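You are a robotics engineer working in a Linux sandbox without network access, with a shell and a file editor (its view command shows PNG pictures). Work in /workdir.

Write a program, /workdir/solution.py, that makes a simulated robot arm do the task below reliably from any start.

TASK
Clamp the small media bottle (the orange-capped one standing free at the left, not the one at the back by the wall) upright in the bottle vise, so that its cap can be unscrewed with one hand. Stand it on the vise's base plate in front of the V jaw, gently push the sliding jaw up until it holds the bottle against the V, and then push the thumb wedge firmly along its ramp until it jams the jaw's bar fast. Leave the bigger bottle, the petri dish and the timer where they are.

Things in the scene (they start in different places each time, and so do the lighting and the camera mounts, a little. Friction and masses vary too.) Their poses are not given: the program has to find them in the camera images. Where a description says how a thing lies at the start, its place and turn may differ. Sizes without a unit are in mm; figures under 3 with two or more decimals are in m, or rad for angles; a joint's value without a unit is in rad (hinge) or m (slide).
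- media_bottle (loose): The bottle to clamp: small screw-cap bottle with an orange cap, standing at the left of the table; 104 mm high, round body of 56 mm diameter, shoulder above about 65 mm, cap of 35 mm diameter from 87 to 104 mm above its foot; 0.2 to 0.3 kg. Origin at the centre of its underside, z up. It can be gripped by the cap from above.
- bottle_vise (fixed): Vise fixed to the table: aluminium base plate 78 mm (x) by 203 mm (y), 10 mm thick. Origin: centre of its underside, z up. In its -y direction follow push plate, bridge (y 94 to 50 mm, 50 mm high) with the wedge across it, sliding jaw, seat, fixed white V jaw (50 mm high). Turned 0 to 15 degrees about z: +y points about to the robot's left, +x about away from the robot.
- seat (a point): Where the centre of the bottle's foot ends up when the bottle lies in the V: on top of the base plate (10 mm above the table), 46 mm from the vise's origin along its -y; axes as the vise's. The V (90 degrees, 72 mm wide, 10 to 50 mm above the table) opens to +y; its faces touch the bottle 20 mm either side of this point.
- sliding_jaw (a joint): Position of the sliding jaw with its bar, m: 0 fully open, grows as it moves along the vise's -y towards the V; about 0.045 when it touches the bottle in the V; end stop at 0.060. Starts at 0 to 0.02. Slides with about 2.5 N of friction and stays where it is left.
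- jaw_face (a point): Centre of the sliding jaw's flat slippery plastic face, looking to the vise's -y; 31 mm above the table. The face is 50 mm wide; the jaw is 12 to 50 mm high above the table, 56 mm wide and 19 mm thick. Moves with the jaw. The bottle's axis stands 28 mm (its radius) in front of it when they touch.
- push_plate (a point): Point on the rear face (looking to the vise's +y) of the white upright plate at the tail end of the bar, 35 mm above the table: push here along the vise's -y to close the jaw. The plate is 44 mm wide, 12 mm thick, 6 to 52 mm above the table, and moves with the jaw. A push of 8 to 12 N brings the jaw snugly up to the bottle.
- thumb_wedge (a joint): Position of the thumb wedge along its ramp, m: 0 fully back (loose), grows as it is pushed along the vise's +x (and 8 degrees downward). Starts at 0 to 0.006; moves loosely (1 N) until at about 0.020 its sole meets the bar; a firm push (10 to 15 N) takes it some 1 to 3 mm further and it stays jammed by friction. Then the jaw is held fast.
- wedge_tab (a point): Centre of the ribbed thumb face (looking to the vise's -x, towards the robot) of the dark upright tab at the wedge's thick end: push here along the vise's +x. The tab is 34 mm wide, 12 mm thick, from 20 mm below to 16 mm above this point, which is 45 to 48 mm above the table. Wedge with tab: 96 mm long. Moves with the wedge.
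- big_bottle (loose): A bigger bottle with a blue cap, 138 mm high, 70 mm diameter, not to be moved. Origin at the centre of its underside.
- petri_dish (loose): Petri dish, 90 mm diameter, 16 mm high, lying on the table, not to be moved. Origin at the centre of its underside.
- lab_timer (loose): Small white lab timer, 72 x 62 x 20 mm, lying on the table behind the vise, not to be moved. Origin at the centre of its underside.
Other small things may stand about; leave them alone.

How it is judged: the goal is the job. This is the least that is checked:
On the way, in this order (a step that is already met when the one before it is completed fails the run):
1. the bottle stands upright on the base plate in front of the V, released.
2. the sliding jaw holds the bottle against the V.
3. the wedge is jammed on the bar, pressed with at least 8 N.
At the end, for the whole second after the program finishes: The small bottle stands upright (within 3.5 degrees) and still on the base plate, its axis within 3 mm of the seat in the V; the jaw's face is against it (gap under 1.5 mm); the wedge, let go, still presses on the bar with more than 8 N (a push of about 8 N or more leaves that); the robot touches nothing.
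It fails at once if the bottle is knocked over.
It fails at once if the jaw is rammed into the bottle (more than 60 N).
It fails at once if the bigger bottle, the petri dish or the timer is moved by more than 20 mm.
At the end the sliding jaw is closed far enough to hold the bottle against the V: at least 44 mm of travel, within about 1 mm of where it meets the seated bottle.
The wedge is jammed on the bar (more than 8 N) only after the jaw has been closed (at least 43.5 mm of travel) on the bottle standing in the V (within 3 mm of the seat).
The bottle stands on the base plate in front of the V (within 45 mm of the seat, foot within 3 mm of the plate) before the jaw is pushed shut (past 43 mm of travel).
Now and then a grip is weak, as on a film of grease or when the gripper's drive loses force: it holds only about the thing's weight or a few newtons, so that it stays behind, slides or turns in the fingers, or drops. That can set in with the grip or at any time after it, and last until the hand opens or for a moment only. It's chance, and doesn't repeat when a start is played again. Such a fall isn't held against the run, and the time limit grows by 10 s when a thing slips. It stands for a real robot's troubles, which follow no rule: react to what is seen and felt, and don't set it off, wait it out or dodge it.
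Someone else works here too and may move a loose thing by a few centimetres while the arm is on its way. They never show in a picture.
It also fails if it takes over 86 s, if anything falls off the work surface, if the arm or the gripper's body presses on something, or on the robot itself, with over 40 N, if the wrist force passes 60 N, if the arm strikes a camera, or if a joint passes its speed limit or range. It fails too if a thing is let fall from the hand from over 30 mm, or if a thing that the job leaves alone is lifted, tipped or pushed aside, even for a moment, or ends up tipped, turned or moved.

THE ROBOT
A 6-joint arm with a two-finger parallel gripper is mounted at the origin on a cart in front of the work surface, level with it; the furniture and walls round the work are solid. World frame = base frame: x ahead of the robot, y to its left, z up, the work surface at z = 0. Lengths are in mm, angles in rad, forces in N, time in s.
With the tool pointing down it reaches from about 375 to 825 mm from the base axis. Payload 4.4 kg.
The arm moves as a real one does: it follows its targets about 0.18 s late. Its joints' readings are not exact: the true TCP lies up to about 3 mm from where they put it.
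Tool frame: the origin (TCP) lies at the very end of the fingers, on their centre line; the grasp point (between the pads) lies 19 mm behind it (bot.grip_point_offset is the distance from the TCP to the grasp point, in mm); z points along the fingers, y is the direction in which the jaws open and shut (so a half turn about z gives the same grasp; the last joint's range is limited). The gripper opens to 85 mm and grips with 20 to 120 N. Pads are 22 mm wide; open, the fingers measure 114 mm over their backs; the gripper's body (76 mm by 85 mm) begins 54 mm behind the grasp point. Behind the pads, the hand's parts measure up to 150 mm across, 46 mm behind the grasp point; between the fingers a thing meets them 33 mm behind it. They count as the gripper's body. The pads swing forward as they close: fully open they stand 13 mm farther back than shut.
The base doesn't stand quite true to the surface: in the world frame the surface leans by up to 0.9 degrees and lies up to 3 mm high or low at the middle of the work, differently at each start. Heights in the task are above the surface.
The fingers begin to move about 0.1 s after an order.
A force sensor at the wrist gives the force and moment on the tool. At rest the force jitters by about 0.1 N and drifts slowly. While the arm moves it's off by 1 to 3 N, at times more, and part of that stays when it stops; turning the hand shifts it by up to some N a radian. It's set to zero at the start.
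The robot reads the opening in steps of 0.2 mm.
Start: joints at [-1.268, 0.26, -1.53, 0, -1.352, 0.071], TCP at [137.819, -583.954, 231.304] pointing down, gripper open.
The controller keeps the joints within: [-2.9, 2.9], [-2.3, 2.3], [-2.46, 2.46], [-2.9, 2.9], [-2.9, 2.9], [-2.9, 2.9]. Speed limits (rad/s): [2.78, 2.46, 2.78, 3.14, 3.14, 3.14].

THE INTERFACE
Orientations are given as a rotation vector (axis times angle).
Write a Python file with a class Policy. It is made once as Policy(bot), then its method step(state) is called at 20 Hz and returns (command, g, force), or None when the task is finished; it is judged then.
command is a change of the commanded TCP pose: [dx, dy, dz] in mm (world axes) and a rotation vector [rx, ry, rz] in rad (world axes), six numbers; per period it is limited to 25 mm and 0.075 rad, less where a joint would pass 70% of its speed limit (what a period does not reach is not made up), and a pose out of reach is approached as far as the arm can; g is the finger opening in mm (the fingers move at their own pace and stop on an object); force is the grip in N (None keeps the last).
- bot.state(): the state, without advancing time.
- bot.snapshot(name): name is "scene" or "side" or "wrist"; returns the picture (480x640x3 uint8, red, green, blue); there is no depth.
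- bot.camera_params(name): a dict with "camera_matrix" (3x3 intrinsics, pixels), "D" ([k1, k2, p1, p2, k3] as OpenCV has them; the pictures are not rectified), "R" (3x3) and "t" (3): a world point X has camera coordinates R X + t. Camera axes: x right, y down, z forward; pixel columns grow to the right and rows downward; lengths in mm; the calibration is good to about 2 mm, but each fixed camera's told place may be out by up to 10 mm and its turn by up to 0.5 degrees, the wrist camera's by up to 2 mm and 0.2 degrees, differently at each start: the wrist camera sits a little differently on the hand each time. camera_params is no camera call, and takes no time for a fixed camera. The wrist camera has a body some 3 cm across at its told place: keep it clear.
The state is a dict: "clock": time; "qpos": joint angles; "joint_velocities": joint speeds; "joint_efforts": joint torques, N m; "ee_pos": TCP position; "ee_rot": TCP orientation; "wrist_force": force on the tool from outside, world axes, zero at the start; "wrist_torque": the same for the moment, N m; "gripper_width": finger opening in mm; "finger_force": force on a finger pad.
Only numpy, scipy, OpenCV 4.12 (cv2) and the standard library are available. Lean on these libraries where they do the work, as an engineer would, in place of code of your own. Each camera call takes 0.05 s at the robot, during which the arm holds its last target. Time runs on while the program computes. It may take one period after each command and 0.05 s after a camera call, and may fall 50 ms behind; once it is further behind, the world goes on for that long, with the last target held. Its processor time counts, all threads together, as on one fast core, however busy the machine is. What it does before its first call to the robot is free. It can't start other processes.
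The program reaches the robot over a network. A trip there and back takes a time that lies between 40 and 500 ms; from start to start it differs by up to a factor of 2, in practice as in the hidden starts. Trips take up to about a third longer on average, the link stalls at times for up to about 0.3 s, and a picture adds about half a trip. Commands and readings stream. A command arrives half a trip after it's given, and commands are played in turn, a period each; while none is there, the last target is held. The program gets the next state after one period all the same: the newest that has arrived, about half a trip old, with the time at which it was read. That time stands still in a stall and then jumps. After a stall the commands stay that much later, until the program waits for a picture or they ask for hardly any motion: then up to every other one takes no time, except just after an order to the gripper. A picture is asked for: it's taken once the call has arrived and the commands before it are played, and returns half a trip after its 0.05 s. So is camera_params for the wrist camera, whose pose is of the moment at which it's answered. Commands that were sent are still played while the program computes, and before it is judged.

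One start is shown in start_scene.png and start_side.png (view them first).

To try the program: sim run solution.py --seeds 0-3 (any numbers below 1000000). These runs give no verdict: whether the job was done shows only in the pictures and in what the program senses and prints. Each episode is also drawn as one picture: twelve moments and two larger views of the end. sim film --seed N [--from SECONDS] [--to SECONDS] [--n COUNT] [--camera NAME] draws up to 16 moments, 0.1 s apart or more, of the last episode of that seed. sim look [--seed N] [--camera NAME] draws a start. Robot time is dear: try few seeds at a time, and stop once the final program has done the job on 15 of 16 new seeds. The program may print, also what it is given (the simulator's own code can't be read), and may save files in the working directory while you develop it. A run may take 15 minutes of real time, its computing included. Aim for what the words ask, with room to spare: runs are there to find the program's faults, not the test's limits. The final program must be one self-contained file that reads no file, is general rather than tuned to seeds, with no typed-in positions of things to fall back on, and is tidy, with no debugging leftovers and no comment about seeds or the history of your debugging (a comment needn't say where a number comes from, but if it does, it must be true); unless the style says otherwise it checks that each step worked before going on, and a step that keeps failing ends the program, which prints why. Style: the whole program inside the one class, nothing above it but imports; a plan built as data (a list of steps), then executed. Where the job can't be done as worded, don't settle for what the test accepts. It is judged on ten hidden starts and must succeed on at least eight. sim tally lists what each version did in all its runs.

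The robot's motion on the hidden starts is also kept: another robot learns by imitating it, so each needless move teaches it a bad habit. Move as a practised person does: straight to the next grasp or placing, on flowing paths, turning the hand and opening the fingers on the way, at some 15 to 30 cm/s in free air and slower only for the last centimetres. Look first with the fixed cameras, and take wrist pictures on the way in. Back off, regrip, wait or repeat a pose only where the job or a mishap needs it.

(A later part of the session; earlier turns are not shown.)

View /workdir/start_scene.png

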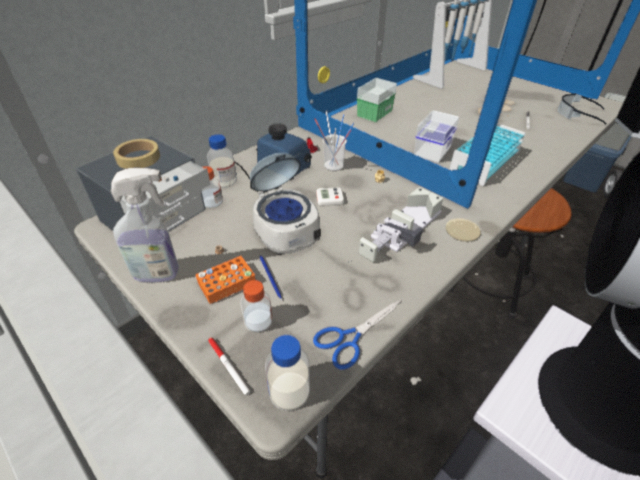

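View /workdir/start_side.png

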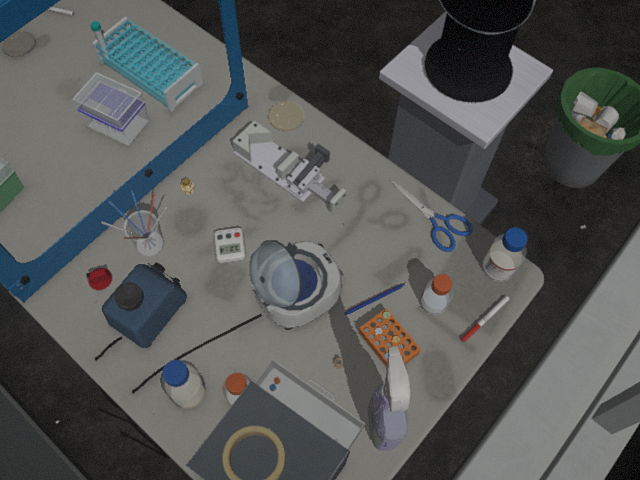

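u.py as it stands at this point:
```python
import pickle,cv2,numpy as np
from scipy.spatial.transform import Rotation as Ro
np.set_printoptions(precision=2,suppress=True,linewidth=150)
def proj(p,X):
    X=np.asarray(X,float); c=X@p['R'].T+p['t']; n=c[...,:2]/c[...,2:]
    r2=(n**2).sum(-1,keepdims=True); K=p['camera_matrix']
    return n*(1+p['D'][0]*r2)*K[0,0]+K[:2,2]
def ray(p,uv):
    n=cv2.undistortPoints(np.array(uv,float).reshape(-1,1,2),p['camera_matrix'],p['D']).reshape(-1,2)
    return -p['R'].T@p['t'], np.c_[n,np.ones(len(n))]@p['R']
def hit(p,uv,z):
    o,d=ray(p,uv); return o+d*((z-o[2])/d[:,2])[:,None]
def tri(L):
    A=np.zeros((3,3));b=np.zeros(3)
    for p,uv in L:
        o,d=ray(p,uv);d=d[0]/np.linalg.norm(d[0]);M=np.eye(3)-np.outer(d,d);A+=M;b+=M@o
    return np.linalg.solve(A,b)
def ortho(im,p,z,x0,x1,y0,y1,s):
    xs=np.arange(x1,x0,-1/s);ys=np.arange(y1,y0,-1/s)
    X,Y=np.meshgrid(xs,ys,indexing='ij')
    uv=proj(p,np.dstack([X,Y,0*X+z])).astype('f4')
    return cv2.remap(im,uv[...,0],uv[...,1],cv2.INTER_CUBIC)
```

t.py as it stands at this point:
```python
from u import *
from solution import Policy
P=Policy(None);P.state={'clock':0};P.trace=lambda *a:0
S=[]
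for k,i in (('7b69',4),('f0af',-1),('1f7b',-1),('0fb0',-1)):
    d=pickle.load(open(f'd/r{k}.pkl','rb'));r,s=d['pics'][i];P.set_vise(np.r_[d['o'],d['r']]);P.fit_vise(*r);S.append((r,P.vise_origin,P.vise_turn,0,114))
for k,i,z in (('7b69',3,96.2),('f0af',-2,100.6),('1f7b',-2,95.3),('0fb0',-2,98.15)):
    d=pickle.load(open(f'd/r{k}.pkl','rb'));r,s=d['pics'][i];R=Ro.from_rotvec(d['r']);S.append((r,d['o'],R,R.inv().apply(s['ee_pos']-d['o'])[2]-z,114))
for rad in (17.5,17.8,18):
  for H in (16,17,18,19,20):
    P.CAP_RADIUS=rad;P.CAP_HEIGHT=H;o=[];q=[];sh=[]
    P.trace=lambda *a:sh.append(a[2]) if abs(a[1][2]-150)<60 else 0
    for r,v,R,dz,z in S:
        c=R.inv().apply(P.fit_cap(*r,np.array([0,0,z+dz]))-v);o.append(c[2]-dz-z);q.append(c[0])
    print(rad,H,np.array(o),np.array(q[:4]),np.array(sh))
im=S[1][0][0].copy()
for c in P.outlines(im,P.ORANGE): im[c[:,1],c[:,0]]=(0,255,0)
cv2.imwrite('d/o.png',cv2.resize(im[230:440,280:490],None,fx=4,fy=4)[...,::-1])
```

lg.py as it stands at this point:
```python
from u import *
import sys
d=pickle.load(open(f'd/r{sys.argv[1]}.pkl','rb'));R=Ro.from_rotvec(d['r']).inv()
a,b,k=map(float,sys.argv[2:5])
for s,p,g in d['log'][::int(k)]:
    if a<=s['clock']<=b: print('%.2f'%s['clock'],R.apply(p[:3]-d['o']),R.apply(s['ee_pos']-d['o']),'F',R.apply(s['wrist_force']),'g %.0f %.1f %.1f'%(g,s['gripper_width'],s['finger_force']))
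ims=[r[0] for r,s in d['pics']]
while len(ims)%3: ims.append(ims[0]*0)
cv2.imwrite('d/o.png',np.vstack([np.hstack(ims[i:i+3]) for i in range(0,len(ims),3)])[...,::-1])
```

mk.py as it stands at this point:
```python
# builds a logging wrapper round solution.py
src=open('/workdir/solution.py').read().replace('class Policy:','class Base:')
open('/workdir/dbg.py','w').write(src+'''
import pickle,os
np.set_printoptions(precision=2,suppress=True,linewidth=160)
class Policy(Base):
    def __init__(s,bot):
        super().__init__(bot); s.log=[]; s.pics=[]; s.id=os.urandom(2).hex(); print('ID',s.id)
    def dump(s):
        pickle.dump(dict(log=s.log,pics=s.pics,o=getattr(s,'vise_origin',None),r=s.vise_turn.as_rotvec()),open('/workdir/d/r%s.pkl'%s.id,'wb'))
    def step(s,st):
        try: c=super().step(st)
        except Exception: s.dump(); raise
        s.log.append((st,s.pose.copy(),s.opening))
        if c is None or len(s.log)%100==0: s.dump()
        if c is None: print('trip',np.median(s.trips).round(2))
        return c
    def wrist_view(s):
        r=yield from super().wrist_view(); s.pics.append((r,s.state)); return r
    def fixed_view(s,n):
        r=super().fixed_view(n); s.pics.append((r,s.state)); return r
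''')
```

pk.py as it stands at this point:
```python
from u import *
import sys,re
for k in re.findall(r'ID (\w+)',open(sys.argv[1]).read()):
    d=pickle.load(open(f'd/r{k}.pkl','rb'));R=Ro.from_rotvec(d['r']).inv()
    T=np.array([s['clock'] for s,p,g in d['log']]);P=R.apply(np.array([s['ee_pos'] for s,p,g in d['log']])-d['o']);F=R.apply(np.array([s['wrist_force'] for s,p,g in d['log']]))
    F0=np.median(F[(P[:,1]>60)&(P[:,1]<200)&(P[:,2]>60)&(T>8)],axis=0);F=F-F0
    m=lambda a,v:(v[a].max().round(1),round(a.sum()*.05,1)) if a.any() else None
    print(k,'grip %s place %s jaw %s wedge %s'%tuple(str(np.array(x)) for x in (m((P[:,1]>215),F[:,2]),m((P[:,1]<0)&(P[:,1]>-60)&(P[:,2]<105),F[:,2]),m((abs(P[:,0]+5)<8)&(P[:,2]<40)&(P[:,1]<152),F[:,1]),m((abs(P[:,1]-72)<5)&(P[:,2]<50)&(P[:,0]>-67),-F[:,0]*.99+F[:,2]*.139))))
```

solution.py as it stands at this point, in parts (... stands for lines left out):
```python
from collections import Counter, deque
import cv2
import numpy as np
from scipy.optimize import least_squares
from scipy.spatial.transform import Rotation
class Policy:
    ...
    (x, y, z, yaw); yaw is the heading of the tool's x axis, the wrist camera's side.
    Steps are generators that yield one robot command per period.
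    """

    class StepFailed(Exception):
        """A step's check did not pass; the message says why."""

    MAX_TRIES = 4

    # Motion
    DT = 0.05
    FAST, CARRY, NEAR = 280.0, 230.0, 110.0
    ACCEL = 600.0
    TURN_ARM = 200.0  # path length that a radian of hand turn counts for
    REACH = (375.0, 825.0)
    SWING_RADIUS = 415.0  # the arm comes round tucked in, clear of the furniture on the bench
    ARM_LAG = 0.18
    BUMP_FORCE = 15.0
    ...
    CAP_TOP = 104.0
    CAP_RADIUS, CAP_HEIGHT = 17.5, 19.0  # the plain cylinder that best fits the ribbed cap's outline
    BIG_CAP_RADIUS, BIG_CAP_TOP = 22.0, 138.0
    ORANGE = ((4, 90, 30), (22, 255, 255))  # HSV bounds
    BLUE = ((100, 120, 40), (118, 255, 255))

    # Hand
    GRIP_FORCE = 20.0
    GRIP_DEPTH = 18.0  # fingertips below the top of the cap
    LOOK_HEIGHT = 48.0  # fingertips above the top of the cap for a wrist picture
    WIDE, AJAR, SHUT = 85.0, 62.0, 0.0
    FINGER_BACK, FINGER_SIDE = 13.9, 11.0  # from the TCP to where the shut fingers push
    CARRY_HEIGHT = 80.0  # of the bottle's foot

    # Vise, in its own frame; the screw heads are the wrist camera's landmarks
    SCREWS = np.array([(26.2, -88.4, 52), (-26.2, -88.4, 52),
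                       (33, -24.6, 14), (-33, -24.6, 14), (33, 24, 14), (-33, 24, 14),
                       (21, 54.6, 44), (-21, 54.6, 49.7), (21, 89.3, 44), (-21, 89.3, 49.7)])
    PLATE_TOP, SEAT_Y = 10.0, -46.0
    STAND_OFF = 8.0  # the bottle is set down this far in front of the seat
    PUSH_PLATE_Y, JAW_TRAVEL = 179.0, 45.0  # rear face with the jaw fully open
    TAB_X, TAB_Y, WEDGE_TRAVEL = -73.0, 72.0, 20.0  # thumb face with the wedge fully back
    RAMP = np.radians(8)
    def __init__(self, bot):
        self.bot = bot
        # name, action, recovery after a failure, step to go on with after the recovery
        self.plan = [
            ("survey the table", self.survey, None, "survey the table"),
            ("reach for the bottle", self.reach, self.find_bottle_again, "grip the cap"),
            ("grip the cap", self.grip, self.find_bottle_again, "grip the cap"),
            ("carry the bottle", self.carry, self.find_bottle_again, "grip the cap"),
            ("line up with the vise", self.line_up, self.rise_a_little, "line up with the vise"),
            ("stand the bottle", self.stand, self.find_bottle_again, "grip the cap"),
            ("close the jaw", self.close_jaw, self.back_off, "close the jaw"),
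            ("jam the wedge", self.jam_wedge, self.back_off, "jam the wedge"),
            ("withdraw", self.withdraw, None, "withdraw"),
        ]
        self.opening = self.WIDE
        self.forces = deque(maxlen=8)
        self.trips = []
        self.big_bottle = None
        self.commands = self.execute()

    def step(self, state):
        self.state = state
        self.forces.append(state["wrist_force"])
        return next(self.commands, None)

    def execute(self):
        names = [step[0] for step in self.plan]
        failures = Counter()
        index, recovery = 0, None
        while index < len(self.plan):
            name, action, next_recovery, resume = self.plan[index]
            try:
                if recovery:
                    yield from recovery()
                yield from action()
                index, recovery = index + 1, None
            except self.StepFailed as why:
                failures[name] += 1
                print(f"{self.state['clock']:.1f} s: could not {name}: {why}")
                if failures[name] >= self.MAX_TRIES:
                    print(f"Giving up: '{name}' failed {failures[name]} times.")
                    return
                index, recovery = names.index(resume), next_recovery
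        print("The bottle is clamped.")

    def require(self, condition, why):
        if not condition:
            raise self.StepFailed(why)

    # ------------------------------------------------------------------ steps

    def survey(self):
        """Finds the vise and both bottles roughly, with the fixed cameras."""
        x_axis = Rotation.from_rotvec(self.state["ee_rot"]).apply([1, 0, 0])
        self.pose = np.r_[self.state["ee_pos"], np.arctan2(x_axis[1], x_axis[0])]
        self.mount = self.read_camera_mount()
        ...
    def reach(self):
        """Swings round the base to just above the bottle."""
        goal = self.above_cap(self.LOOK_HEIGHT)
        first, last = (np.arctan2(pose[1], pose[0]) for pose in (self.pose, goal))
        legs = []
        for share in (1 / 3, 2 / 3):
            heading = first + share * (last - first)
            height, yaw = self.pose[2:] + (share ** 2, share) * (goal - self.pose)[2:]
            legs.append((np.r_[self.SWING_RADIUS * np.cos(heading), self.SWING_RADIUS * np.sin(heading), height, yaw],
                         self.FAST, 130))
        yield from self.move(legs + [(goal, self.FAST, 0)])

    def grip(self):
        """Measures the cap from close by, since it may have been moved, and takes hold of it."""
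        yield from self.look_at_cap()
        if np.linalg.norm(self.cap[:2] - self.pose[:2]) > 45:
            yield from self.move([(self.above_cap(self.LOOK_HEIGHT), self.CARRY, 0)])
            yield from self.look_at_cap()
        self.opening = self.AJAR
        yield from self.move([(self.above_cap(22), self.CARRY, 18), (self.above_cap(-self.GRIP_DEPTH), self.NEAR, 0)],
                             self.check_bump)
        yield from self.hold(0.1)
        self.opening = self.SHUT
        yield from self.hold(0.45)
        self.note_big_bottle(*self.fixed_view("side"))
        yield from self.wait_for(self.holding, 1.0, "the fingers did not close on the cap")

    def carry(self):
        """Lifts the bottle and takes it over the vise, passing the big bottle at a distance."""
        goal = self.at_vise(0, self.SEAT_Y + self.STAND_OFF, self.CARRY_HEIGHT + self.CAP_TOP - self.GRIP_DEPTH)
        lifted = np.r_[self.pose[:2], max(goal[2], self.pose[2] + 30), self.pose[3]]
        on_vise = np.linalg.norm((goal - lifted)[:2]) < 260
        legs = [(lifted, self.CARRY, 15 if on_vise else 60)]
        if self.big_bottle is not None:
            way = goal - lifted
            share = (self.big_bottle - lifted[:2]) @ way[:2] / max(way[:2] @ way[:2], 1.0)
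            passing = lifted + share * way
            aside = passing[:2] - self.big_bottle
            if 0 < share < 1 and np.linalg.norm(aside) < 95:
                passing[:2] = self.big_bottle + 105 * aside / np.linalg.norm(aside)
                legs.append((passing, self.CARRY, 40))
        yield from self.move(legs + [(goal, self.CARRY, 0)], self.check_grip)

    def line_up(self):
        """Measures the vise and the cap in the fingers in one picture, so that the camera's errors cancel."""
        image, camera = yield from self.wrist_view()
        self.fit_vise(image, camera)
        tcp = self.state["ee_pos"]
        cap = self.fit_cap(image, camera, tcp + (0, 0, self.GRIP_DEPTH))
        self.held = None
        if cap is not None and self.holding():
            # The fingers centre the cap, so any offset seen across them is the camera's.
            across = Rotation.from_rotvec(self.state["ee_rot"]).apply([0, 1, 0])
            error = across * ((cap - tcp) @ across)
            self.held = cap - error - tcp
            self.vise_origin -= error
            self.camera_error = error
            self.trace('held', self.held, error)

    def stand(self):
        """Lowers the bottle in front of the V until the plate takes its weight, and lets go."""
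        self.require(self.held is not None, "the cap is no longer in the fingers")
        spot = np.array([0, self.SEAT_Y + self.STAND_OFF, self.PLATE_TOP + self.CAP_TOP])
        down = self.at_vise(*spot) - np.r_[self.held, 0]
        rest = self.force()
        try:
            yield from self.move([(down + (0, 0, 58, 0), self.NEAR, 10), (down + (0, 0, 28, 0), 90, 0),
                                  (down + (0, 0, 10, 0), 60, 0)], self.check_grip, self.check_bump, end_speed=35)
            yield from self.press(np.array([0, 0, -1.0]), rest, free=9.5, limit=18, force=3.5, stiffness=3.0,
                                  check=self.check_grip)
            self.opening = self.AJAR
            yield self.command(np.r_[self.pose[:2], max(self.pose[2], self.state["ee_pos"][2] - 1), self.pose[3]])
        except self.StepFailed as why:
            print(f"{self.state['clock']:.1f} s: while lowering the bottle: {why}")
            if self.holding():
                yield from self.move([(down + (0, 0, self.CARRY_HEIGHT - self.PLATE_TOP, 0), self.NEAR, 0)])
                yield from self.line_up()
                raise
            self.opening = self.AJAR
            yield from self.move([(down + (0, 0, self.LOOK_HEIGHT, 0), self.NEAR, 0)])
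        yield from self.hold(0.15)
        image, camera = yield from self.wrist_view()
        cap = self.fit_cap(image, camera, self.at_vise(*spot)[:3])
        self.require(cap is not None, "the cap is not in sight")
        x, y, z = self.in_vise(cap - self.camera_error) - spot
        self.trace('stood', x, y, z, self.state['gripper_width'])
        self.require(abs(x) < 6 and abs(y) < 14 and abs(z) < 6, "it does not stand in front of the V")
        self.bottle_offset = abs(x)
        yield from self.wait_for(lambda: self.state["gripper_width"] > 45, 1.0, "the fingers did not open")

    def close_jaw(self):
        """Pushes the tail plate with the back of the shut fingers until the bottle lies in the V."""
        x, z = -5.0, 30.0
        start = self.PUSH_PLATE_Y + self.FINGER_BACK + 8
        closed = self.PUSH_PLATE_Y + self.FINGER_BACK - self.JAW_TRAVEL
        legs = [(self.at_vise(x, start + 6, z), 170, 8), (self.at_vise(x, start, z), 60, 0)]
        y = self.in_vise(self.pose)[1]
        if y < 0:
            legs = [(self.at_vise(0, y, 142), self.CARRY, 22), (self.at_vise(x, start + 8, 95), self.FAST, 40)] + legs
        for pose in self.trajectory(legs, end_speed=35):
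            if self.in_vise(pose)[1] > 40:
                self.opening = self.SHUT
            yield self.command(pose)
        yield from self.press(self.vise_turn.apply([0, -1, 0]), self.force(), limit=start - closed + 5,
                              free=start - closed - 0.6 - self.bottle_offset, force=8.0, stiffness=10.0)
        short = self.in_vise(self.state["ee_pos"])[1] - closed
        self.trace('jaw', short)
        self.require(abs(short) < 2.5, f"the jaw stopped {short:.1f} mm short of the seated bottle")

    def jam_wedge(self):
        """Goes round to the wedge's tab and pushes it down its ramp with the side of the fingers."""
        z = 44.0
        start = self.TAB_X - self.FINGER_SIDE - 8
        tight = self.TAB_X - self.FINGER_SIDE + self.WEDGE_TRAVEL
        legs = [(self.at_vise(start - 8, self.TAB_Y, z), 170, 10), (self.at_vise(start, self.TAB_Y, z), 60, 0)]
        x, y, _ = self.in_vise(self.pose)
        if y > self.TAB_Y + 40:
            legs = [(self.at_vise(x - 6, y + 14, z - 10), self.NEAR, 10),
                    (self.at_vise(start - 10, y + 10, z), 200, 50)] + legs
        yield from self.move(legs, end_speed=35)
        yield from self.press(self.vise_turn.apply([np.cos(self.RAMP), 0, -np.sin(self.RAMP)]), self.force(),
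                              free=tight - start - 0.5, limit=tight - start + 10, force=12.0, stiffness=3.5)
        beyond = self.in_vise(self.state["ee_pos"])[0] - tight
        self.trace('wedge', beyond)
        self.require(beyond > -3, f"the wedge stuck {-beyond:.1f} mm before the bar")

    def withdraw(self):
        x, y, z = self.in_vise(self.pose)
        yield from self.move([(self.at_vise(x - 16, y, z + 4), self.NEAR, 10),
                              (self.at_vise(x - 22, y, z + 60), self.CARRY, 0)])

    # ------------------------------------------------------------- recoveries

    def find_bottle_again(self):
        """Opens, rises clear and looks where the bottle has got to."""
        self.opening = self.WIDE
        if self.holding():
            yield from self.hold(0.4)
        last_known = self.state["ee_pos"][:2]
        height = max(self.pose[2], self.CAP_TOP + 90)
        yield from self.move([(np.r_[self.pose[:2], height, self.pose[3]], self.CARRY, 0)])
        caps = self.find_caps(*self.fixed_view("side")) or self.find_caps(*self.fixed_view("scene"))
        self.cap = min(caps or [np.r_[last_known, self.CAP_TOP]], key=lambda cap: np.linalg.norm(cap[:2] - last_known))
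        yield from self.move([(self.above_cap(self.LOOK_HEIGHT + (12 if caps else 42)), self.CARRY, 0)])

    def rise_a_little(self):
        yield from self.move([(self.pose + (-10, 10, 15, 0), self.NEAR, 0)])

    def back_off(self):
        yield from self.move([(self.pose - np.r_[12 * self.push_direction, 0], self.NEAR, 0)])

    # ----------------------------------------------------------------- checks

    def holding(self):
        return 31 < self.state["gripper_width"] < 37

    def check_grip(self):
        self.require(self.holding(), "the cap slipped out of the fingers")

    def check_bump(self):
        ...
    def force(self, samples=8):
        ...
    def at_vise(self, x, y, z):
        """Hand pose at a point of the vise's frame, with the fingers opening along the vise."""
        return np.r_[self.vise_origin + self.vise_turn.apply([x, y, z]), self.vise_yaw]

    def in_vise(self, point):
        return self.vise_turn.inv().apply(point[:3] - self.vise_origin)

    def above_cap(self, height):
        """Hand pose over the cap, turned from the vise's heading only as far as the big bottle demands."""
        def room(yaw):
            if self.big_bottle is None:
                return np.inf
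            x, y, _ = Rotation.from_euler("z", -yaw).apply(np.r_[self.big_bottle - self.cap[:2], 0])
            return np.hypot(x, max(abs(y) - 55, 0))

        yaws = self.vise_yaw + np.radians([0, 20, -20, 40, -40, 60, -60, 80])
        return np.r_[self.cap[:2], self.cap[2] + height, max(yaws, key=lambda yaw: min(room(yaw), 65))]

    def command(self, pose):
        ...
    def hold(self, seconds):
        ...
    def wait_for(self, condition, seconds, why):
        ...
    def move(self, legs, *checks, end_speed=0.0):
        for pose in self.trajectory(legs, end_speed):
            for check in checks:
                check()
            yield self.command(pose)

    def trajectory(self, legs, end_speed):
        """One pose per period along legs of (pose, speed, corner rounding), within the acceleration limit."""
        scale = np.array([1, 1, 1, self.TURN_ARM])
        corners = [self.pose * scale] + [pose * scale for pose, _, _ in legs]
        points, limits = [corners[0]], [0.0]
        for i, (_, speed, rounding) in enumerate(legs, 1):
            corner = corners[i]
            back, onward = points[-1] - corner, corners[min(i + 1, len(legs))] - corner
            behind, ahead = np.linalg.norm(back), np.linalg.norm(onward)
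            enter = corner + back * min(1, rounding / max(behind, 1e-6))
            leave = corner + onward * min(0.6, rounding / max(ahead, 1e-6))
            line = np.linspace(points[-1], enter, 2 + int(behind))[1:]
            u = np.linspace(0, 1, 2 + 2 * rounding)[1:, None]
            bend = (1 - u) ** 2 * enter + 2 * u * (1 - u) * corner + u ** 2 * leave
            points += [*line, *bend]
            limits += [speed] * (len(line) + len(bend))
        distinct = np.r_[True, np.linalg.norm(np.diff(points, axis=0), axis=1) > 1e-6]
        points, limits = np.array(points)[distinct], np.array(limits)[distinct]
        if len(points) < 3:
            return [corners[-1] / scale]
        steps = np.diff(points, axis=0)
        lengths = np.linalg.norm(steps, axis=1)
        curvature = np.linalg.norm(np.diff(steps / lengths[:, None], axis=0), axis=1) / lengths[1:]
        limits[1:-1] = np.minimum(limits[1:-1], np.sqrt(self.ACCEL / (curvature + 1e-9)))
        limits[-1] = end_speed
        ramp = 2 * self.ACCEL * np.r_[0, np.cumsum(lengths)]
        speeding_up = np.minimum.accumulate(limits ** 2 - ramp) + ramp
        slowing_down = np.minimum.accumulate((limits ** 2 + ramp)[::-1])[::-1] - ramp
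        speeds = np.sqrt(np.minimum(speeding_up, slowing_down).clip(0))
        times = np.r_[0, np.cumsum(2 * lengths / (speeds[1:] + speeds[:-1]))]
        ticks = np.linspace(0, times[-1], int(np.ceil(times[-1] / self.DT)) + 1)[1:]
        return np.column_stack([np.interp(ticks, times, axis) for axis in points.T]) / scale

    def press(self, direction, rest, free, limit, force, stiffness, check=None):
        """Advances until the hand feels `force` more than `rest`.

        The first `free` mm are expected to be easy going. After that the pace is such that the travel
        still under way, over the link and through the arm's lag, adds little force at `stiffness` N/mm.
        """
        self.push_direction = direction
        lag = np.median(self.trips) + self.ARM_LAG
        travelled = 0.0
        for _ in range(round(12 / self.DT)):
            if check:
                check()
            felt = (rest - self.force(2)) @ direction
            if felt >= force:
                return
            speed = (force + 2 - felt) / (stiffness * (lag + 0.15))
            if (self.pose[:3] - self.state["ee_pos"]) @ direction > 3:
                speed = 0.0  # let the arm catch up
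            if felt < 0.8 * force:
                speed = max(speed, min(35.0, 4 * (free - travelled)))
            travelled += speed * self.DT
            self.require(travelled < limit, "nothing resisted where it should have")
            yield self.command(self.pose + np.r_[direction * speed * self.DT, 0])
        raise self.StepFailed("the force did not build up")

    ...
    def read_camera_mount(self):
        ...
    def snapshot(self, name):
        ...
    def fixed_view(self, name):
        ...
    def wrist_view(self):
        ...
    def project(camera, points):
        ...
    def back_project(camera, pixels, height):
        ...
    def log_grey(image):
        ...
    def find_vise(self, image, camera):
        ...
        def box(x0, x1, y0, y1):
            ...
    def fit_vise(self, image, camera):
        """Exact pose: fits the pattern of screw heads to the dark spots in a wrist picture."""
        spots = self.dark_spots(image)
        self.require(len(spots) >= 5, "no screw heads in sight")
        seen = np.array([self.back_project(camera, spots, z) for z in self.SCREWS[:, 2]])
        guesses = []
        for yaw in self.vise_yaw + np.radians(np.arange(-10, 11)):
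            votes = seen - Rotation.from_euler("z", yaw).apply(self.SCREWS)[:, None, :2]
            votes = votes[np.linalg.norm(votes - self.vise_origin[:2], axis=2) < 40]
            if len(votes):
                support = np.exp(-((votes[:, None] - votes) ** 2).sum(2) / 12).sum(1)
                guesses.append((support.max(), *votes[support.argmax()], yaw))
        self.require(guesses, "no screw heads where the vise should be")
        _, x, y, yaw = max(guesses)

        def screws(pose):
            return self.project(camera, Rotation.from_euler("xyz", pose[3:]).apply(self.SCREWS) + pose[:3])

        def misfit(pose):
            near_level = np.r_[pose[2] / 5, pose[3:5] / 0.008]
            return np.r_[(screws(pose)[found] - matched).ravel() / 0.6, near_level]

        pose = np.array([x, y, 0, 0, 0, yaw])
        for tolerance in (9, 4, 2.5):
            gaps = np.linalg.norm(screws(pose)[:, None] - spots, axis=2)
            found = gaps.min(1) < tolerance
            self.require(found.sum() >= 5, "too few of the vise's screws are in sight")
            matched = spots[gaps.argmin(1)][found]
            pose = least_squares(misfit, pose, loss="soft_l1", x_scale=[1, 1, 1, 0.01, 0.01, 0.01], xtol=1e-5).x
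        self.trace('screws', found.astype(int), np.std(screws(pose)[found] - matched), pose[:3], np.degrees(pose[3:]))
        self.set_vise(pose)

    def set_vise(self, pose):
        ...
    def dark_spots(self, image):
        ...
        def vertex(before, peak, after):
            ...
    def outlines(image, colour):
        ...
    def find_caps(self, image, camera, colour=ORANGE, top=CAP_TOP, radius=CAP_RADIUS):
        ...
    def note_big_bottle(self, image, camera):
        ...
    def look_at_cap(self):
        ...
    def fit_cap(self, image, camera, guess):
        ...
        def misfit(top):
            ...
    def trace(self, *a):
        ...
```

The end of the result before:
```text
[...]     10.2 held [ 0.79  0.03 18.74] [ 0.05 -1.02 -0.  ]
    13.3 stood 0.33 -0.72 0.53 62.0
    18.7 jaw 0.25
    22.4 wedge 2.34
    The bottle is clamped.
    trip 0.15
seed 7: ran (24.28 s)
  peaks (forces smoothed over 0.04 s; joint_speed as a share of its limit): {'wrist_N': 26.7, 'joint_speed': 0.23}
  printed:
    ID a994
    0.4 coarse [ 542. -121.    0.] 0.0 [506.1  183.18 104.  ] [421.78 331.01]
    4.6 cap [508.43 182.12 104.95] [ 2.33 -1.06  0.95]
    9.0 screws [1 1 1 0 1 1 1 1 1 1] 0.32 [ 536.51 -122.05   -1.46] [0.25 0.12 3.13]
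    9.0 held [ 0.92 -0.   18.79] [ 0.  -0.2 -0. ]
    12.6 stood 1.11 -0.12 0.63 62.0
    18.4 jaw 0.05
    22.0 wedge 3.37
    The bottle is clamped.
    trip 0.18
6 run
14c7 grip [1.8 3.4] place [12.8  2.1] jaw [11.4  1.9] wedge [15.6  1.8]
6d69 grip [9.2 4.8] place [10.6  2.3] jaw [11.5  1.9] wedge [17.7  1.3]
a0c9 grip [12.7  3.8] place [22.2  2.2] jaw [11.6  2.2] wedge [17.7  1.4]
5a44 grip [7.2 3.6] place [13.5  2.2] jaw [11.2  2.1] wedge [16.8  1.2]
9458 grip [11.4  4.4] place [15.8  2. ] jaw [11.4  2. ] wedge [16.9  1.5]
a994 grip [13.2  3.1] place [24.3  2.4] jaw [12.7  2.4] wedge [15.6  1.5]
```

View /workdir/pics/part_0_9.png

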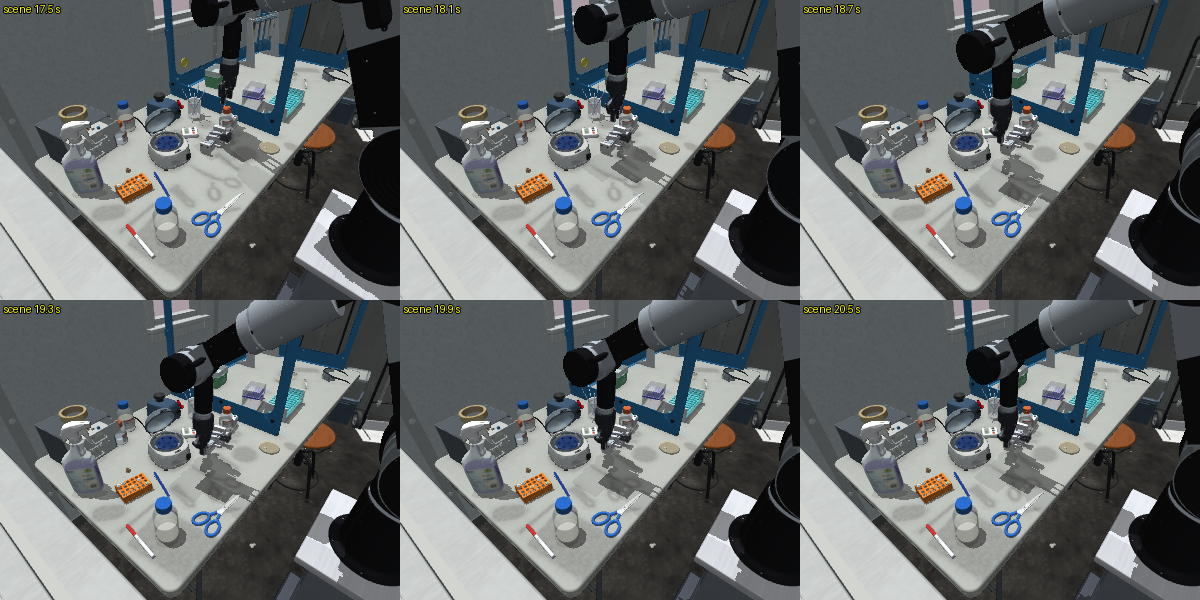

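```bash
cd /workdir; cat > t.py <<'E'
from u import *
for k,t,c in (('f0af',4.6,(541,330)),('1f7b',4.4,(577,325)),('14c7',3.8,(530,185)),('6d69',3.7,(550,305))):
    d=pickle.load(open(f'd/r{k}.pkl','rb'));T=np.array([s['clock'] for s,p,g in d['log']]);s=d['log'][abs(T-t).argmin()][0]
    print(k,s['ee_pos'],np.linalg.norm(s['ee_pos'][:2]-c),np.linalg.norm(s['ee_pos']-[*c,50]),d['pics'][1][1]['clock'])
E
python3 t.py; python3 lg.py a994 9 13 2
```

View /workdir/pics/film_24_3.png

```bash
cd /workdir; ls pics
```

```text
f0af [506.52 232.08 161.41] 103.81344653932446 152.28358910462077 5.2583
1f7b [544.33 251.73 163.89] 80.2259781670736 139.3067521627726 5.1583
14c7 [486.67  88.61 168.27] 105.6809097611052 158.6092561540032 4.6667
6d69 [457.47  78.63 180.95] 244.5499177821815 277.40172869966887 5.025
9.12 [  1.69 -37.04 162.62] [  2.87 -36.18 167.96] F [-1.48  1.02 -2.37] g 0 34.3 20.2
9.22 [ -0.27 -37.58 153.96] [  2.86 -36.19 167.96] F [-1.55  0.98 -2.13] g 0 34.3 20.2
9.32 [ -0.98 -37.81 143.6 ] [  2.88 -36.17 167.97] F [-1.36  1.14 -2.2 ] g 0 34.3 20.2
9.42 [ -0.96 -37.85 134.73] [  2.75 -36.48 167.96] F [-1.88  1.15 -2.42] g 0 34.3 20.2
9.52 [ -0.95 -37.89 125.94] [  4.52 -37.99 167.44] F [-1.77  0.71 -0.95] g 0 34.3 20.2
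9.62 [ -0.93 -37.92 119.35] [  5.28 -39.25 161.05] F [-1.38  1.76 -0.59] g 0 34.3 20.2
9.71 [ -0.92 -37.95 113.48] [  1.88 -38.83 149.64] F [-1.93  1.39 -2.06] g 0 34.3 20.2
9.82 [ -0.91 -37.98 107.62] [ -1.46 -38.07 135.76] F [-1.86  0.21 -2.35] g 0 34.3 20.2
9.92 [ -0.9  -37.99 103.46] [ -1.99 -37.94 125.87] F [-1.29  0.4  -2.11] g 0 34.3 20.2
10.02 [ -0.89 -38.01 100.67] [ -1.55 -38.11 118.93] F [-1.42  1.79 -2.22] g 0 34.3 20.2
10.12 [ -0.89 -38.01  98.88] [ -0.89 -38.34 113.81] F [-1.5   0.89 -2.4 ] g 0 34.3 20.2
10.22 [ -0.89 -38.02  97.74] [ -0.64 -38.39 108.73] F [-1.78  1.59 -2.67] g 0 34.3 20.2
10.32 [ -0.89 -38.02  97.01] [ -0.89 -38.37 104.57] F [-1.95  0.78 -2.24] g 0 34.3 20.2
10.42 [ -0.89 -38.02  96.54] [ -0.97 -38.31 101.7 ] F [-2.05  0.88 -1.65] g 0 34.3 20.2
10.52 [ -0.88 -38.03  96.24] [ -0.94 -38.33  99.63] F [-1.68  1.05 -1.81] g 0 34.3 20.2
10.62 [ -0.88 -38.03  95.9 ] [ -0.8  -38.39  98.48] F [-1.75  0.97 -1.73] g 0 34.3 20.2
10.72 [ -0.88 -38.03  95.57] [ -0.69 -38.39  97.9 ] F [-1.9   0.89 -1.7 ] g 0 34.3 20.2
10.82 [ -0.88 -38.03  95.23] [ -0.68 -38.42  97.55] F [-1.82  0.99 -1.8 ] g 0 34.3 20.2
10.92 [ -0.88 -38.03  94.89] [ -0.64 -38.43  97.19] F [-1.51  1.05 -1.88] g 0 34.3 20.2
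11.02 [ -0.88 -38.03  94.54] [ -0.71 -38.44  96.74] F [-1.31  1.3  -1.96] g 0 34.3 20.2
11.12 [ -0.88 -38.03  94.19] [ -0.76 -38.4   96.25] F [-1.51  1.11 -2.08] g 0 34.3 20.2
11.22 [ -0.88 -38.04  93.84] [ -0.79 -38.4   95.86] F [-1.74  0.73 -1.89] g 0 34.3 20.2
11.32 [ -0.88 -38.04  93.5 ] [ -0.87 -38.4   95.41] F [-1.52  0.66 -1.83] g 0 34.3 20.2
11.37 [ -0.88 -38.04  93.15] [ -0.87 -38.41  95.28] F [-1.46  0.73 -2.02] g 0 34.3 20.2
11.37 [ -0.88 -38.04  92.79] [ -0.87 -38.41  95.28] F [-1.46  0.73 -2.02] g 0 34.3 20.2
11.37 [ -0.88 -38.04  92.43] [ -0.87 -38.41  95.28] F [-1.46  0.73 -2.02] g 0 34.3 20.2
11.72 [ -0.88 -38.04  93.95] [ -0.54 -38.47  94.94] F [-3.49 -0.3   9.28] g 62 34.3 21.2
11.82 [ -0.88 -38.04  93.95] [ -0.52 -38.48  94.94] F [-3.48 -0.15  9.77] g 62 34.3 21.2
11.92 [ -0.88 -38.04  93.95] [ -0.58 -38.47  94.9 ] F [-3.31 -0.09  9.58] g 62 34.3 21.2
12.02 [ -0.88 -38.04  93.95] [ -0.52 -38.47  94.96] F [-3.44 -0.05  9.56] g 62 34.3 21.2
12.12 [ -0.87 -38.04  94.71] [ -0.12 -38.62  94.79] F [-5.75  0.95 23.89] g 62 34.3 22.3
12.75 [ -0.76 -38.04 100.57] [ -0.46 -38.51  94.38] F [-1.18  0.3  -0.02] g 62 62.0 0.0
12.85 [ -0.54 -38.04 112.34] [ -0.45 -38.49  94.36] F [-1.05  0.4   0.01] g 62 62.0 0.0
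12.96 [ -0.29 -37.42 126.67] [ -0.45 -38.5   94.38] F [-1.13  0.23  0.2 ] g 62 62.0 0.0
```

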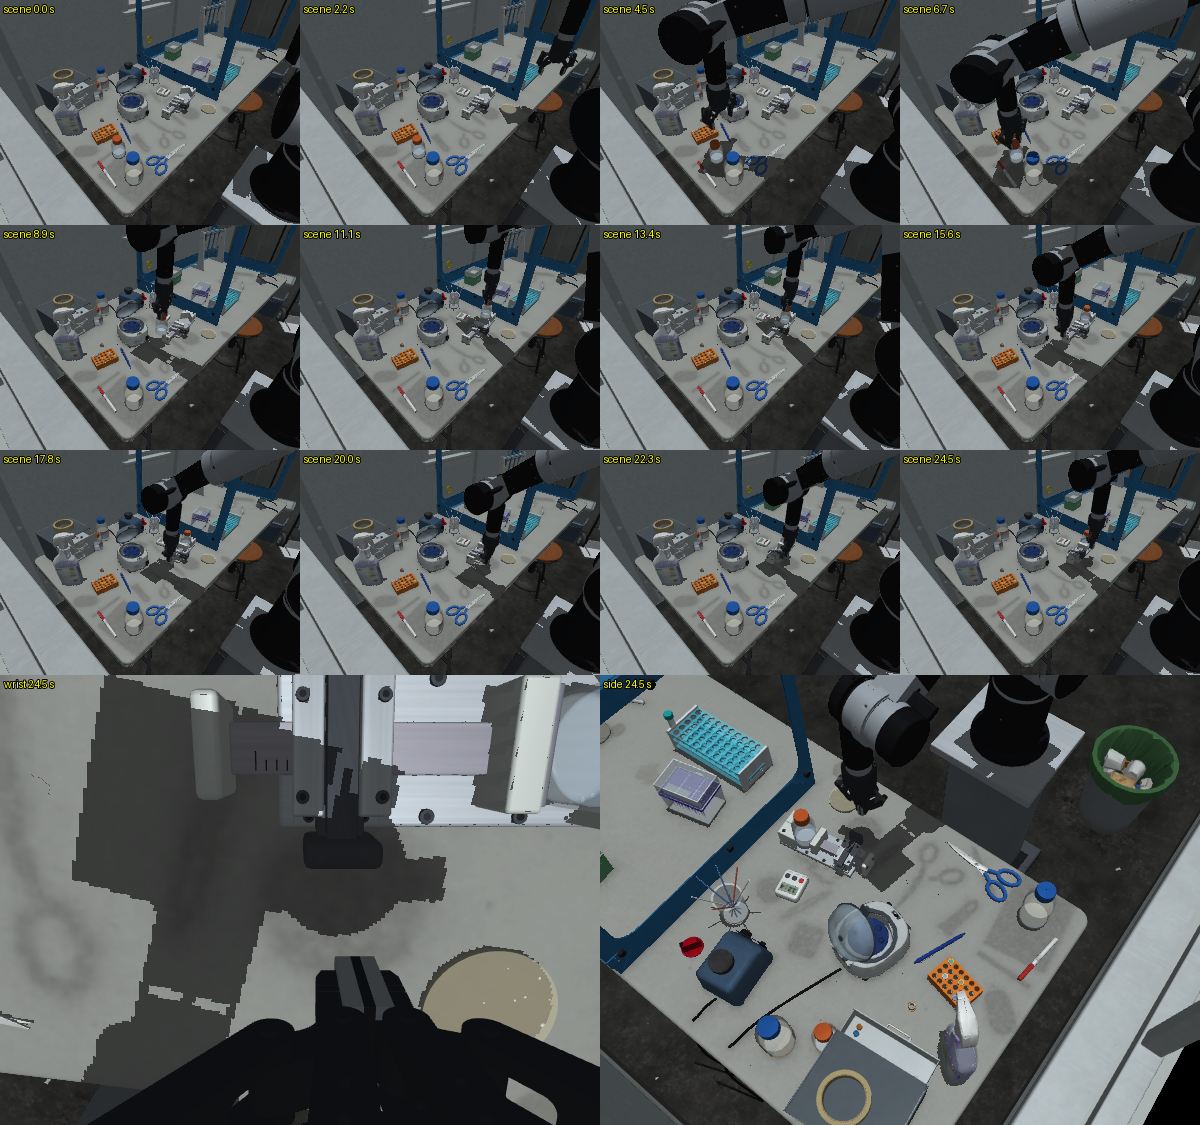

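```text
film_14_0.png
film_14_1.png
film_15_1.png
film_18_10.png
film_18_8.png
film_18_9.png
film_24_2.png
film_24_3.png
film_24_4.png
film_24_5.png
film_24_6.png
film_24_7.png
look_1.png
part_0_9.png
```

```bash
cd /workdir; python3 - <<'E'
s=open('solution.py').read()
def R(a,b):
    global s
    assert s.count(a)==1,a
    s=s.replace(a,b)
def B(a,b,new):
    global s
    i,j=s.index(a),s.index(b);s=s[:i]+new+s[j:]
R('''    MAX_TRIES = 4
''','''    class BottleLost(StepFailed):
        """The bottle is neither in the hand nor where it was meant to be."""

    MAX_TRIES = 4
''')
B('        # name, action, recovery','        self.opening = self.WIDE\n        self.forces','''        # Each step: its name, its action, and what is done before it is tried again.
        self.plan = [
            ("survey the table", self.survey, []),
            ("reach for the bottle", self.reach, []),
            ("grip the cap", self.grip, [self.find_bottle_again]),
            ("carry the bottle", self.carry, []),
            ("line up with the vise", self.line_up, [self.shift_view]),
            ("stand the bottle", self.stand, [self.lift_out, self.line_up]),
            ("close the jaw", self.close_jaw, []),
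            ("jam the wedge", self.jam_wedge, []),
            ("withdraw", self.withdraw, []),
        ]
        self.after_loss = "grip the cap"
''')
B('    def execute(self)','    # ------------------------------------------------------------------ steps','''    def execute(self):
        names = [name for name, _, _ in self.plan]
        failures = Counter()
        index, again = 0, False
        while index < len(self.plan):
            name, action, recovery = self.plan[index]
            try:
                for part in (recovery if again else []) + [action]:
                    yield from part()
                index, again = index + 1, False
            except self.StepFailed as why:
                failures[name] += 1
                print(f"{self.state['clock']:.1f} s: could not {name}: {why}")
                if failures[name] >= self.MAX_TRIES:
                    print(f"Giving up: '{name}' failed {failures[name]} times.")
                    return
                again = True
                if isinstance(why, self.BottleLost):
                    index = names.index(self.after_loss)
        print("The bottle is clamped.")

    def require(self, condition, why, failure=StepFailed):
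        if not condition:
            raise failure(why)

''')
R('LOOK_HEIGHT = 48.0','LOOK_HEIGHT = 38.0')
R('CARRY_HEIGHT = 80.0','CARRY_HEIGHT = 85.0')
R('''        goal = self.above_cap(self.LOOK_HEIGHT)
        first''','''        goal = self.above_cap(self.CLEAR_HEIGHT)
        first''')
R('''yield from self.move(legs + [(goal, self.FAST, 0)])''','''yield from self.move(legs + [(goal, self.FAST, 50), (self.above_cap(self.LOOK_HEIGHT), self.FAST, 0)])''')
R('''    WIDE, AJAR''','''    CLEAR_HEIGHT = 62.0  # likewise, to pass over the big bottle
    WIDE, AJAR''')
R('''            yield from self.move([(self.above_cap(self.LOOK_HEIGHT), self.CARRY, 0)])
''','''            yield from self.move([(self.above_cap(self.CLEAR_HEIGHT), self.CARRY, 0)])
''')
R('(self.above_cap(22), self.CARRY, 18)','(self.above_cap(18), self.CARRY, 16)')
R('''        goal = self.at_vise(0, self.SEAT_Y + self.STAND_OFF, self.CARRY_HEIGHT + self.CAP_TOP - self.GRIP_DEPTH)
''','''        goal = self.over_seat()
''')
B('    def line_up','    def close_jaw','''    def line_up(self):
        """Measures the vise and the cap in the fingers in one picture, so that the camera's errors cancel."""
        image, camera = yield from self.wrist_view()
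        self.check_grip()
        tcp = self.state["ee_pos"]
        cap = self.fit_cap(image, camera, tcp + (0, 0, self.GRIP_DEPTH))
        self.require(cap is not None and np.linalg.norm(cap - tcp) < 35, "the cap is not seen between the fingers")
        self.fit_vise(image, camera)
        # The fingers centre the cap, so any offset seen across them is the camera's.
        across = Rotation.from_rotvec(self.state["ee_rot"]).apply([0, 1, 0])
        self.camera_error = across * ((cap - tcp) @ across)
        self.cap_in_hand = cap - self.camera_error - tcp
        self.vise_origin = self.vise_origin - self.camera_error
        self.trace('held', self.cap_in_hand, self.camera_error)

    def stand(self):
        """Sets the bottle down in front of the V, lets go and sees that it stands there."""
        spot = np.array([0, self.SEAT_Y + self.STAND_OFF, self.PLATE_TOP + self.CAP_TOP])
        down = self.at_vise(*spot) - np.r_[self.cap_in_hand, 0]
        try:
            yield from self.move([(down + (0, 0, 60, 0), self.NEAR, 10), (down + (0, 0, 28, 0), 90, 0),
                                  (down + (0, 0, 10, 0), 60, 0)], self.check_grip, self.check_bump, end_speed=35)
            yield from self.press(np.array([0, 0, -1.0]), self.rest_force, self.check_grip,
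                                  free=10, limit=18, force=3.5, stiffness=3.5)
            height = self.state["ee_pos"][2] - 1
        except self.BottleLost:
            print(f"{self.state['clock']:.1f} s: the bottle slipped on the way down; looking where it stands")
            height = max(self.state["ee_pos"][2], down[2] + self.LOOK_HEIGHT)
        except self.StepFailed:
            # A bottle that has slid down in the fingers meets the plate early; anything else is in the way.
            height = self.state["ee_pos"][2]
            if not 0 < height - down[2] < self.GRIP_DEPTH:
                raise
        self.opening = self.AJAR
        yield from self.move([(np.r_[self.pose[:2], height, self.pose[3]], self.CARRY, 0)])
        yield from self.hold(0.15)
        image, camera = yield from self.wrist_view()
        cap = self.fit_cap(image, camera, self.at_vise(*spot)[:3])
        self.require(cap is not None, "no upright cap is in sight", self.BottleLost)
        x, y, z = np.abs(self.in_vise(cap - self.camera_error) - spot)
        self.trace('stood', x, y, z, self.state['gripper_width'])
        self.require(x < 4.5 and y < 14 and z < 5, "it does not stand in front of the V", self.BottleLost)
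        self.off_centre = x
        yield from self.wait_for(lambda: self.state["gripper_width"] > 45, 1.0, "the fingers did not open")

''')
R('self.bottle_offset, force','self.off_centre, force')
R('abs(short) < 2.5','abs(short) < 2')
R('force=12.0, stiffness=3.5','force=11.5, stiffness=5.0')
B('    def find_bottle_again','    # ----------------------------------------------------------------- checks','''    def find_bottle_again(self):
        """Opens the hand, rises clear and goes above where the fixed cameras now see the cap."""
        self.opening = self.WIDE
        if self.holding():
            yield from self.hold(0.4)
        last_known = np.r_[self.state["ee_pos"][:2], self.CAP_TOP]
        height = max(self.pose[2], self.CAP_TOP + 90)
        yield from self.move([(np.r_[self.pose[:2], height, self.pose[3]], self.CARRY, 0)])
        caps = self.find_caps(*self.fixed_view("side")) or self.find_caps(*self.fixed_view("scene"))
        self.cap = min(caps, key=lambda cap: np.linalg.norm(cap - last_known), default=last_known)
        yield from self.move([(self.above_cap(self.CLEAR_HEIGHT if caps else 110), self.CARRY, 0)])

    def shift_view(self):
        yield from self.move([(self.pose + (-10, 10, 15, 0), self.NEAR, 0)], self.check_grip)

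    def lift_out(self):
        self.check_grip()
        yield from self.move([(self.over_seat(), self.NEAR, 0)], self.check_grip)

''')
R('"the cap slipped out of the fingers")','"the cap slipped out of the fingers", self.BottleLost)')
R('''    def above_cap(''','''    def over_seat(self):
        return self.at_vise(0, self.SEAT_Y + self.STAND_OFF, self.CARRY_HEIGHT + self.CAP_TOP - self.GRIP_DEPTH)

    def above_cap(''')
R('rest, free, limit, force, stiffness, check=None)','rest, *checks, free, limit, force, stiffness)')
R('''        self.push_direction = direction
''','')
R('''        travelled = 0.0
''','''        travelled, last_reading = 0.0, None
''')
R('''            if check:
                check()
''','''            for check in checks:
                check()
''')
R('''            if (self.pose[:3] - self.state["ee_pos"]) @ direction > 3:
                speed = 0.0  # let the arm catch up
''','''            if self.state["clock"] == last_reading or (self.pose[:3] - self.state["ee_pos"]) @ direction > 3:
                speed = 0.0  # the link has stalled, or the arm has yet to catch up
            last_reading = self.state["clock"]
''')
R('axis=2) < 40]','axis=2) < 55]')
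R('''        if len(points) < 3:
            return [corners[-1] / scale]
''','''        if len(points) < 4:
            return [corners[-1] / scale]
''')
open('solution.py','w').write(s)
E
python3 mk.py; sim run dbg.py --seeds 20-27 > o.txt; grep -v -E "capfit|score|drawn|printed|clamped" o.txt; python3 pk.py o.txt
```

```text
seed 20: ran (25.09 s, 0.05 s of it while the program computed)
  peaks (forces smoothed over 0.04 s; joint_speed as a share of its limit): {'wrist_N': 21.02, 'joint_speed': 0.24}; upsets: ['media_bottle was moved 26 mm at 4.0 s']
    ID 4648
    0.4 coarse [560. -71.   0.] 0.1 [459.41 314.88 104.  ] [589.44 296.04]
    5.2 cap [425.74 337.33 101.56] [-33.67  22.44  -2.44]
    10.3 screws [1 0 1 0 1 1 1 1 1 1] 0.65 [546.03 -63.54   1.34] [-0.31  0.01  7.3 ]
    10.3 held [ 0.88  0.09 20.23] [ 0.08 -0.75 -0.  ]
    13.2 stood 0.6 0.46 1.37 62.0
    19.1 jaw -0.13
    22.8 wedge 2.07
    trip 0.18
seed 21: ran (23.39 s, 0.05 s of it while the program computed)
  peaks (forces smoothed over 0.04 s; joint_speed as a share of its limit): {'wrist_N': 18.17, 'joint_speed': 0.24}
    ID d860
    0.3 coarse [ 536. -127.    0.] 0.0 [566.77 329.57 104.  ] None
    5.2 cap [573.52 325.67 101.85] [ 6.75 -3.89 -2.15]
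    10.2 screws [1 1 1 0 1 0 1 1 1 1] 0.3 [ 543.26 -126.82    3.19] [-0.11  0.57  0.88]
    10.2 held [ 1.88 -0.02 21.98] [ 0.   -0.83 -0.  ]
    12.9 stood 0.37 0.37 0.98 62.0
    17.7 jaw 0.73
    21.1 wedge 0.95
    trip 0.14
seed 22: ran (23.7 s)
  peaks (forces smoothed over 0.04 s; joint_speed as a share of its limit): {'wrist_N': 21.43, 'joint_speed': 0.24}
    ID 6531
    0.3 coarse [552. -91.   0.] 0.16 [478.9  312.02 104.  ] [571.19 292.36]
    5.2 cap [483.27 308.81  99.81] [ 4.37 -3.22 -4.19]
    10.1 screws [1 1 1 0 1 0 1 1 1 1] 0.46 [553.13 -92.04  -1.88] [0.08 0.52 9.37]
    10.1 held [ 1.85  0.28 20.59] [ 0.14 -0.91 -0.  ]
    12.9 stood 0.3 0.29 1.03 62.0
    17.9 jaw 0.42
    21.5 wedge 2.72
    trip 0.13
seed 23: ran (25.42 s, 0.11 s of it while the program computed)
  peaks (forces smoothed over 0.04 s; joint_speed as a share of its limit): {'wrist_N': 28.88, 'joint_speed': 0.24}; upsets: ['media_bottle was moved 27 mm at 4.2 s']
    ID d86d
    0.5 coarse [ 544. -151.    0.] 0.05 [521.84 317.14 104.  ] None
    5.5 cap [545.43 337.81 104.67] [23.59 20.67  0.67]
    11.1 screws [1 0 1 0 1 0 1 1 1 1] 0.22 [ 539.79 -145.5     4.27] [-0.   -0.01  1.1 ]
    11.1 held [ 0.71  0.03 18.17] [ 0.04 -0.75 -0.  ]
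    13.9 stood 0.0 0.19 2.74 62.0
    19.2 jaw 0.16
    23.1 wedge 2.0
    trip 0.24
seed 24: ran (28.79 s, 0.07 s of it while the program computed)
  peaks (forces smoothed over 0.04 s; joint_speed as a share of its limit): {'wrist_N': 16.24, 'joint_speed': 0.24}; upsets: ['media_bottle was moved 35 mm at 4.0 s']
    ID 1c97
    0.4 coarse [ 544. -173.    0.] 0.05 [490.16 326.05 104.  ] [398.14 312.1 ]
    5.2 cap [473.28 304.12 105.47] [-16.88 -21.93   1.47]
    7.5 s: could not carry the bottle: the cap slipped out of the fingers
    9.3 cap [469.49 298.78 104.77] [-5.93  9.59  0.77]
    14.5 screws [1 1 1 0 1 0 1 1 1 1] 0.37 [ 535.21 -162.65   -3.47] [ 0.21 -0.09  7.4 ]
    14.5 held [ 0.92  0.04 19.  ] [-0.05  0.98  0.  ]
    17.8 stood 0.12 0.78 0.06 62.0
    23.1 jaw -0.19
    26.5 wedge 0.62
    trip 0.17
seed 25: ran (24.77 s, 0.08 s of it while the program computed)
  peaks (forces smoothed over 0.04 s; joint_speed as a share of its limit): {'wrist_N': 20.93, 'joint_speed': 0.24}
    ID e651
    0.4 coarse [536. -71.   0.] 0.1 [505.92 284.75 104.  ] [440.7  349.47]
    5.2 cap [506.02 273.16 105.  ] [  0.1  -11.59   1.  ]
    9.8 screws [1 1 1 0 1 1 1 1 1 1] 0.25 [531.11 -83.18  -0.04] [-0.06  0.61  5.23]
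    9.8 held [ 0.88  0.1  19.54] [-0.05  0.5  -0.  ]
    12.5 stood 0.57 1.07 2.68 62.0
    18.3 jaw -0.28
    22.5 wedge 3.69
    trip 0.19
seed 26: ran (26.12 s)
  peaks (forces smoothed over 0.04 s; joint_speed as a share of its limit): {'wrist_N': 19.33, 'joint_speed': 0.24}
    ID fa45
    0.5 coarse [ 600. -127.    0.] 0.16 [491.25 292.22 104.  ] [583.79 304.35]
    5.3 cap [480.37 290.44  99.6 ] [-10.89  -1.78  -4.4 ]
    10.4 screws [1 1 1 0 1 0 1 1 1 1] 0.48 [ 588.45 -129.32   -1.35] [-0.27  0.58 10.14]
    10.4 held [ 1.83  0.27 21.44] [ 0.04 -0.23 -0.  ]
    13.6 stood 0.45 0.21 0.59 62.0
    19.5 jaw 0.02
    23.8 wedge 3.12
    trip 0.22
seed 27: ran (24.97 s, 0.07 s of it while the program computed)
  peaks (forces smoothed over 0.04 s; joint_speed as a share of its limit): {'wrist_N': 19.59, 'joint_speed': 0.24}; upsets: ['media_bottle was moved 32 mm at 3.9 s']
    ID 0b68
    0.5 coarse [ 508. -109.    0.] 0.0 [404.52 326.98 104.  ] [535.82 322.19]
    5.3 cap [383.58 334.14 104.87] [-20.94   7.17   0.87]
    10.6 screws [1 1 1 0 1 0 1 1 1 1] 0.26 [ 511.62 -119.63   -0.94] [ 0.15 -0.2   4.62]
    10.6 held [ 1.29 -0.01 20.91] [ 0.   -1.83 -0.  ]
    14.1 stood 0.6 0.45 0.12 62.0
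    18.9 jaw 1.03
    22.6 wedge 0.71
    trip 0.22
8 run
4648 grip [2.3 4. ] place [17.2  1.8] jaw [11.6  2.5] wedge [15.9  1.6]
d860 grip [6.2 4.4] place [18.8  1.8] jaw [11.6  1.5] wedge [13.8  1.4]
6531 grip [5.9 4.2] place [17.4  1.8] jaw [11.7  1.6] wedge [16.6  1.5]
d86d grip [9.3 4.6] place [29.6  1.6] jaw [11.6  2. ] wedge [14.8  1.8]
1c97 grip [7.7 7.8] place [10.8  2.2] jaw [11.7  1.7] wedge [13.7  1.4]
e651 grip [2.8 3.7] place [16.2  1.5] jaw [12.8  2.4] wedge [16.7  2.1]
fa45 grip [3.4 4.3] place [13.   2.2] jaw [10.7  2.6] wedge [14.9  2.2]
0b68 grip [2.4 4.6] place [17.2  2.4] jaw [13.4  1.2] wedge [14.9  1.6]
```

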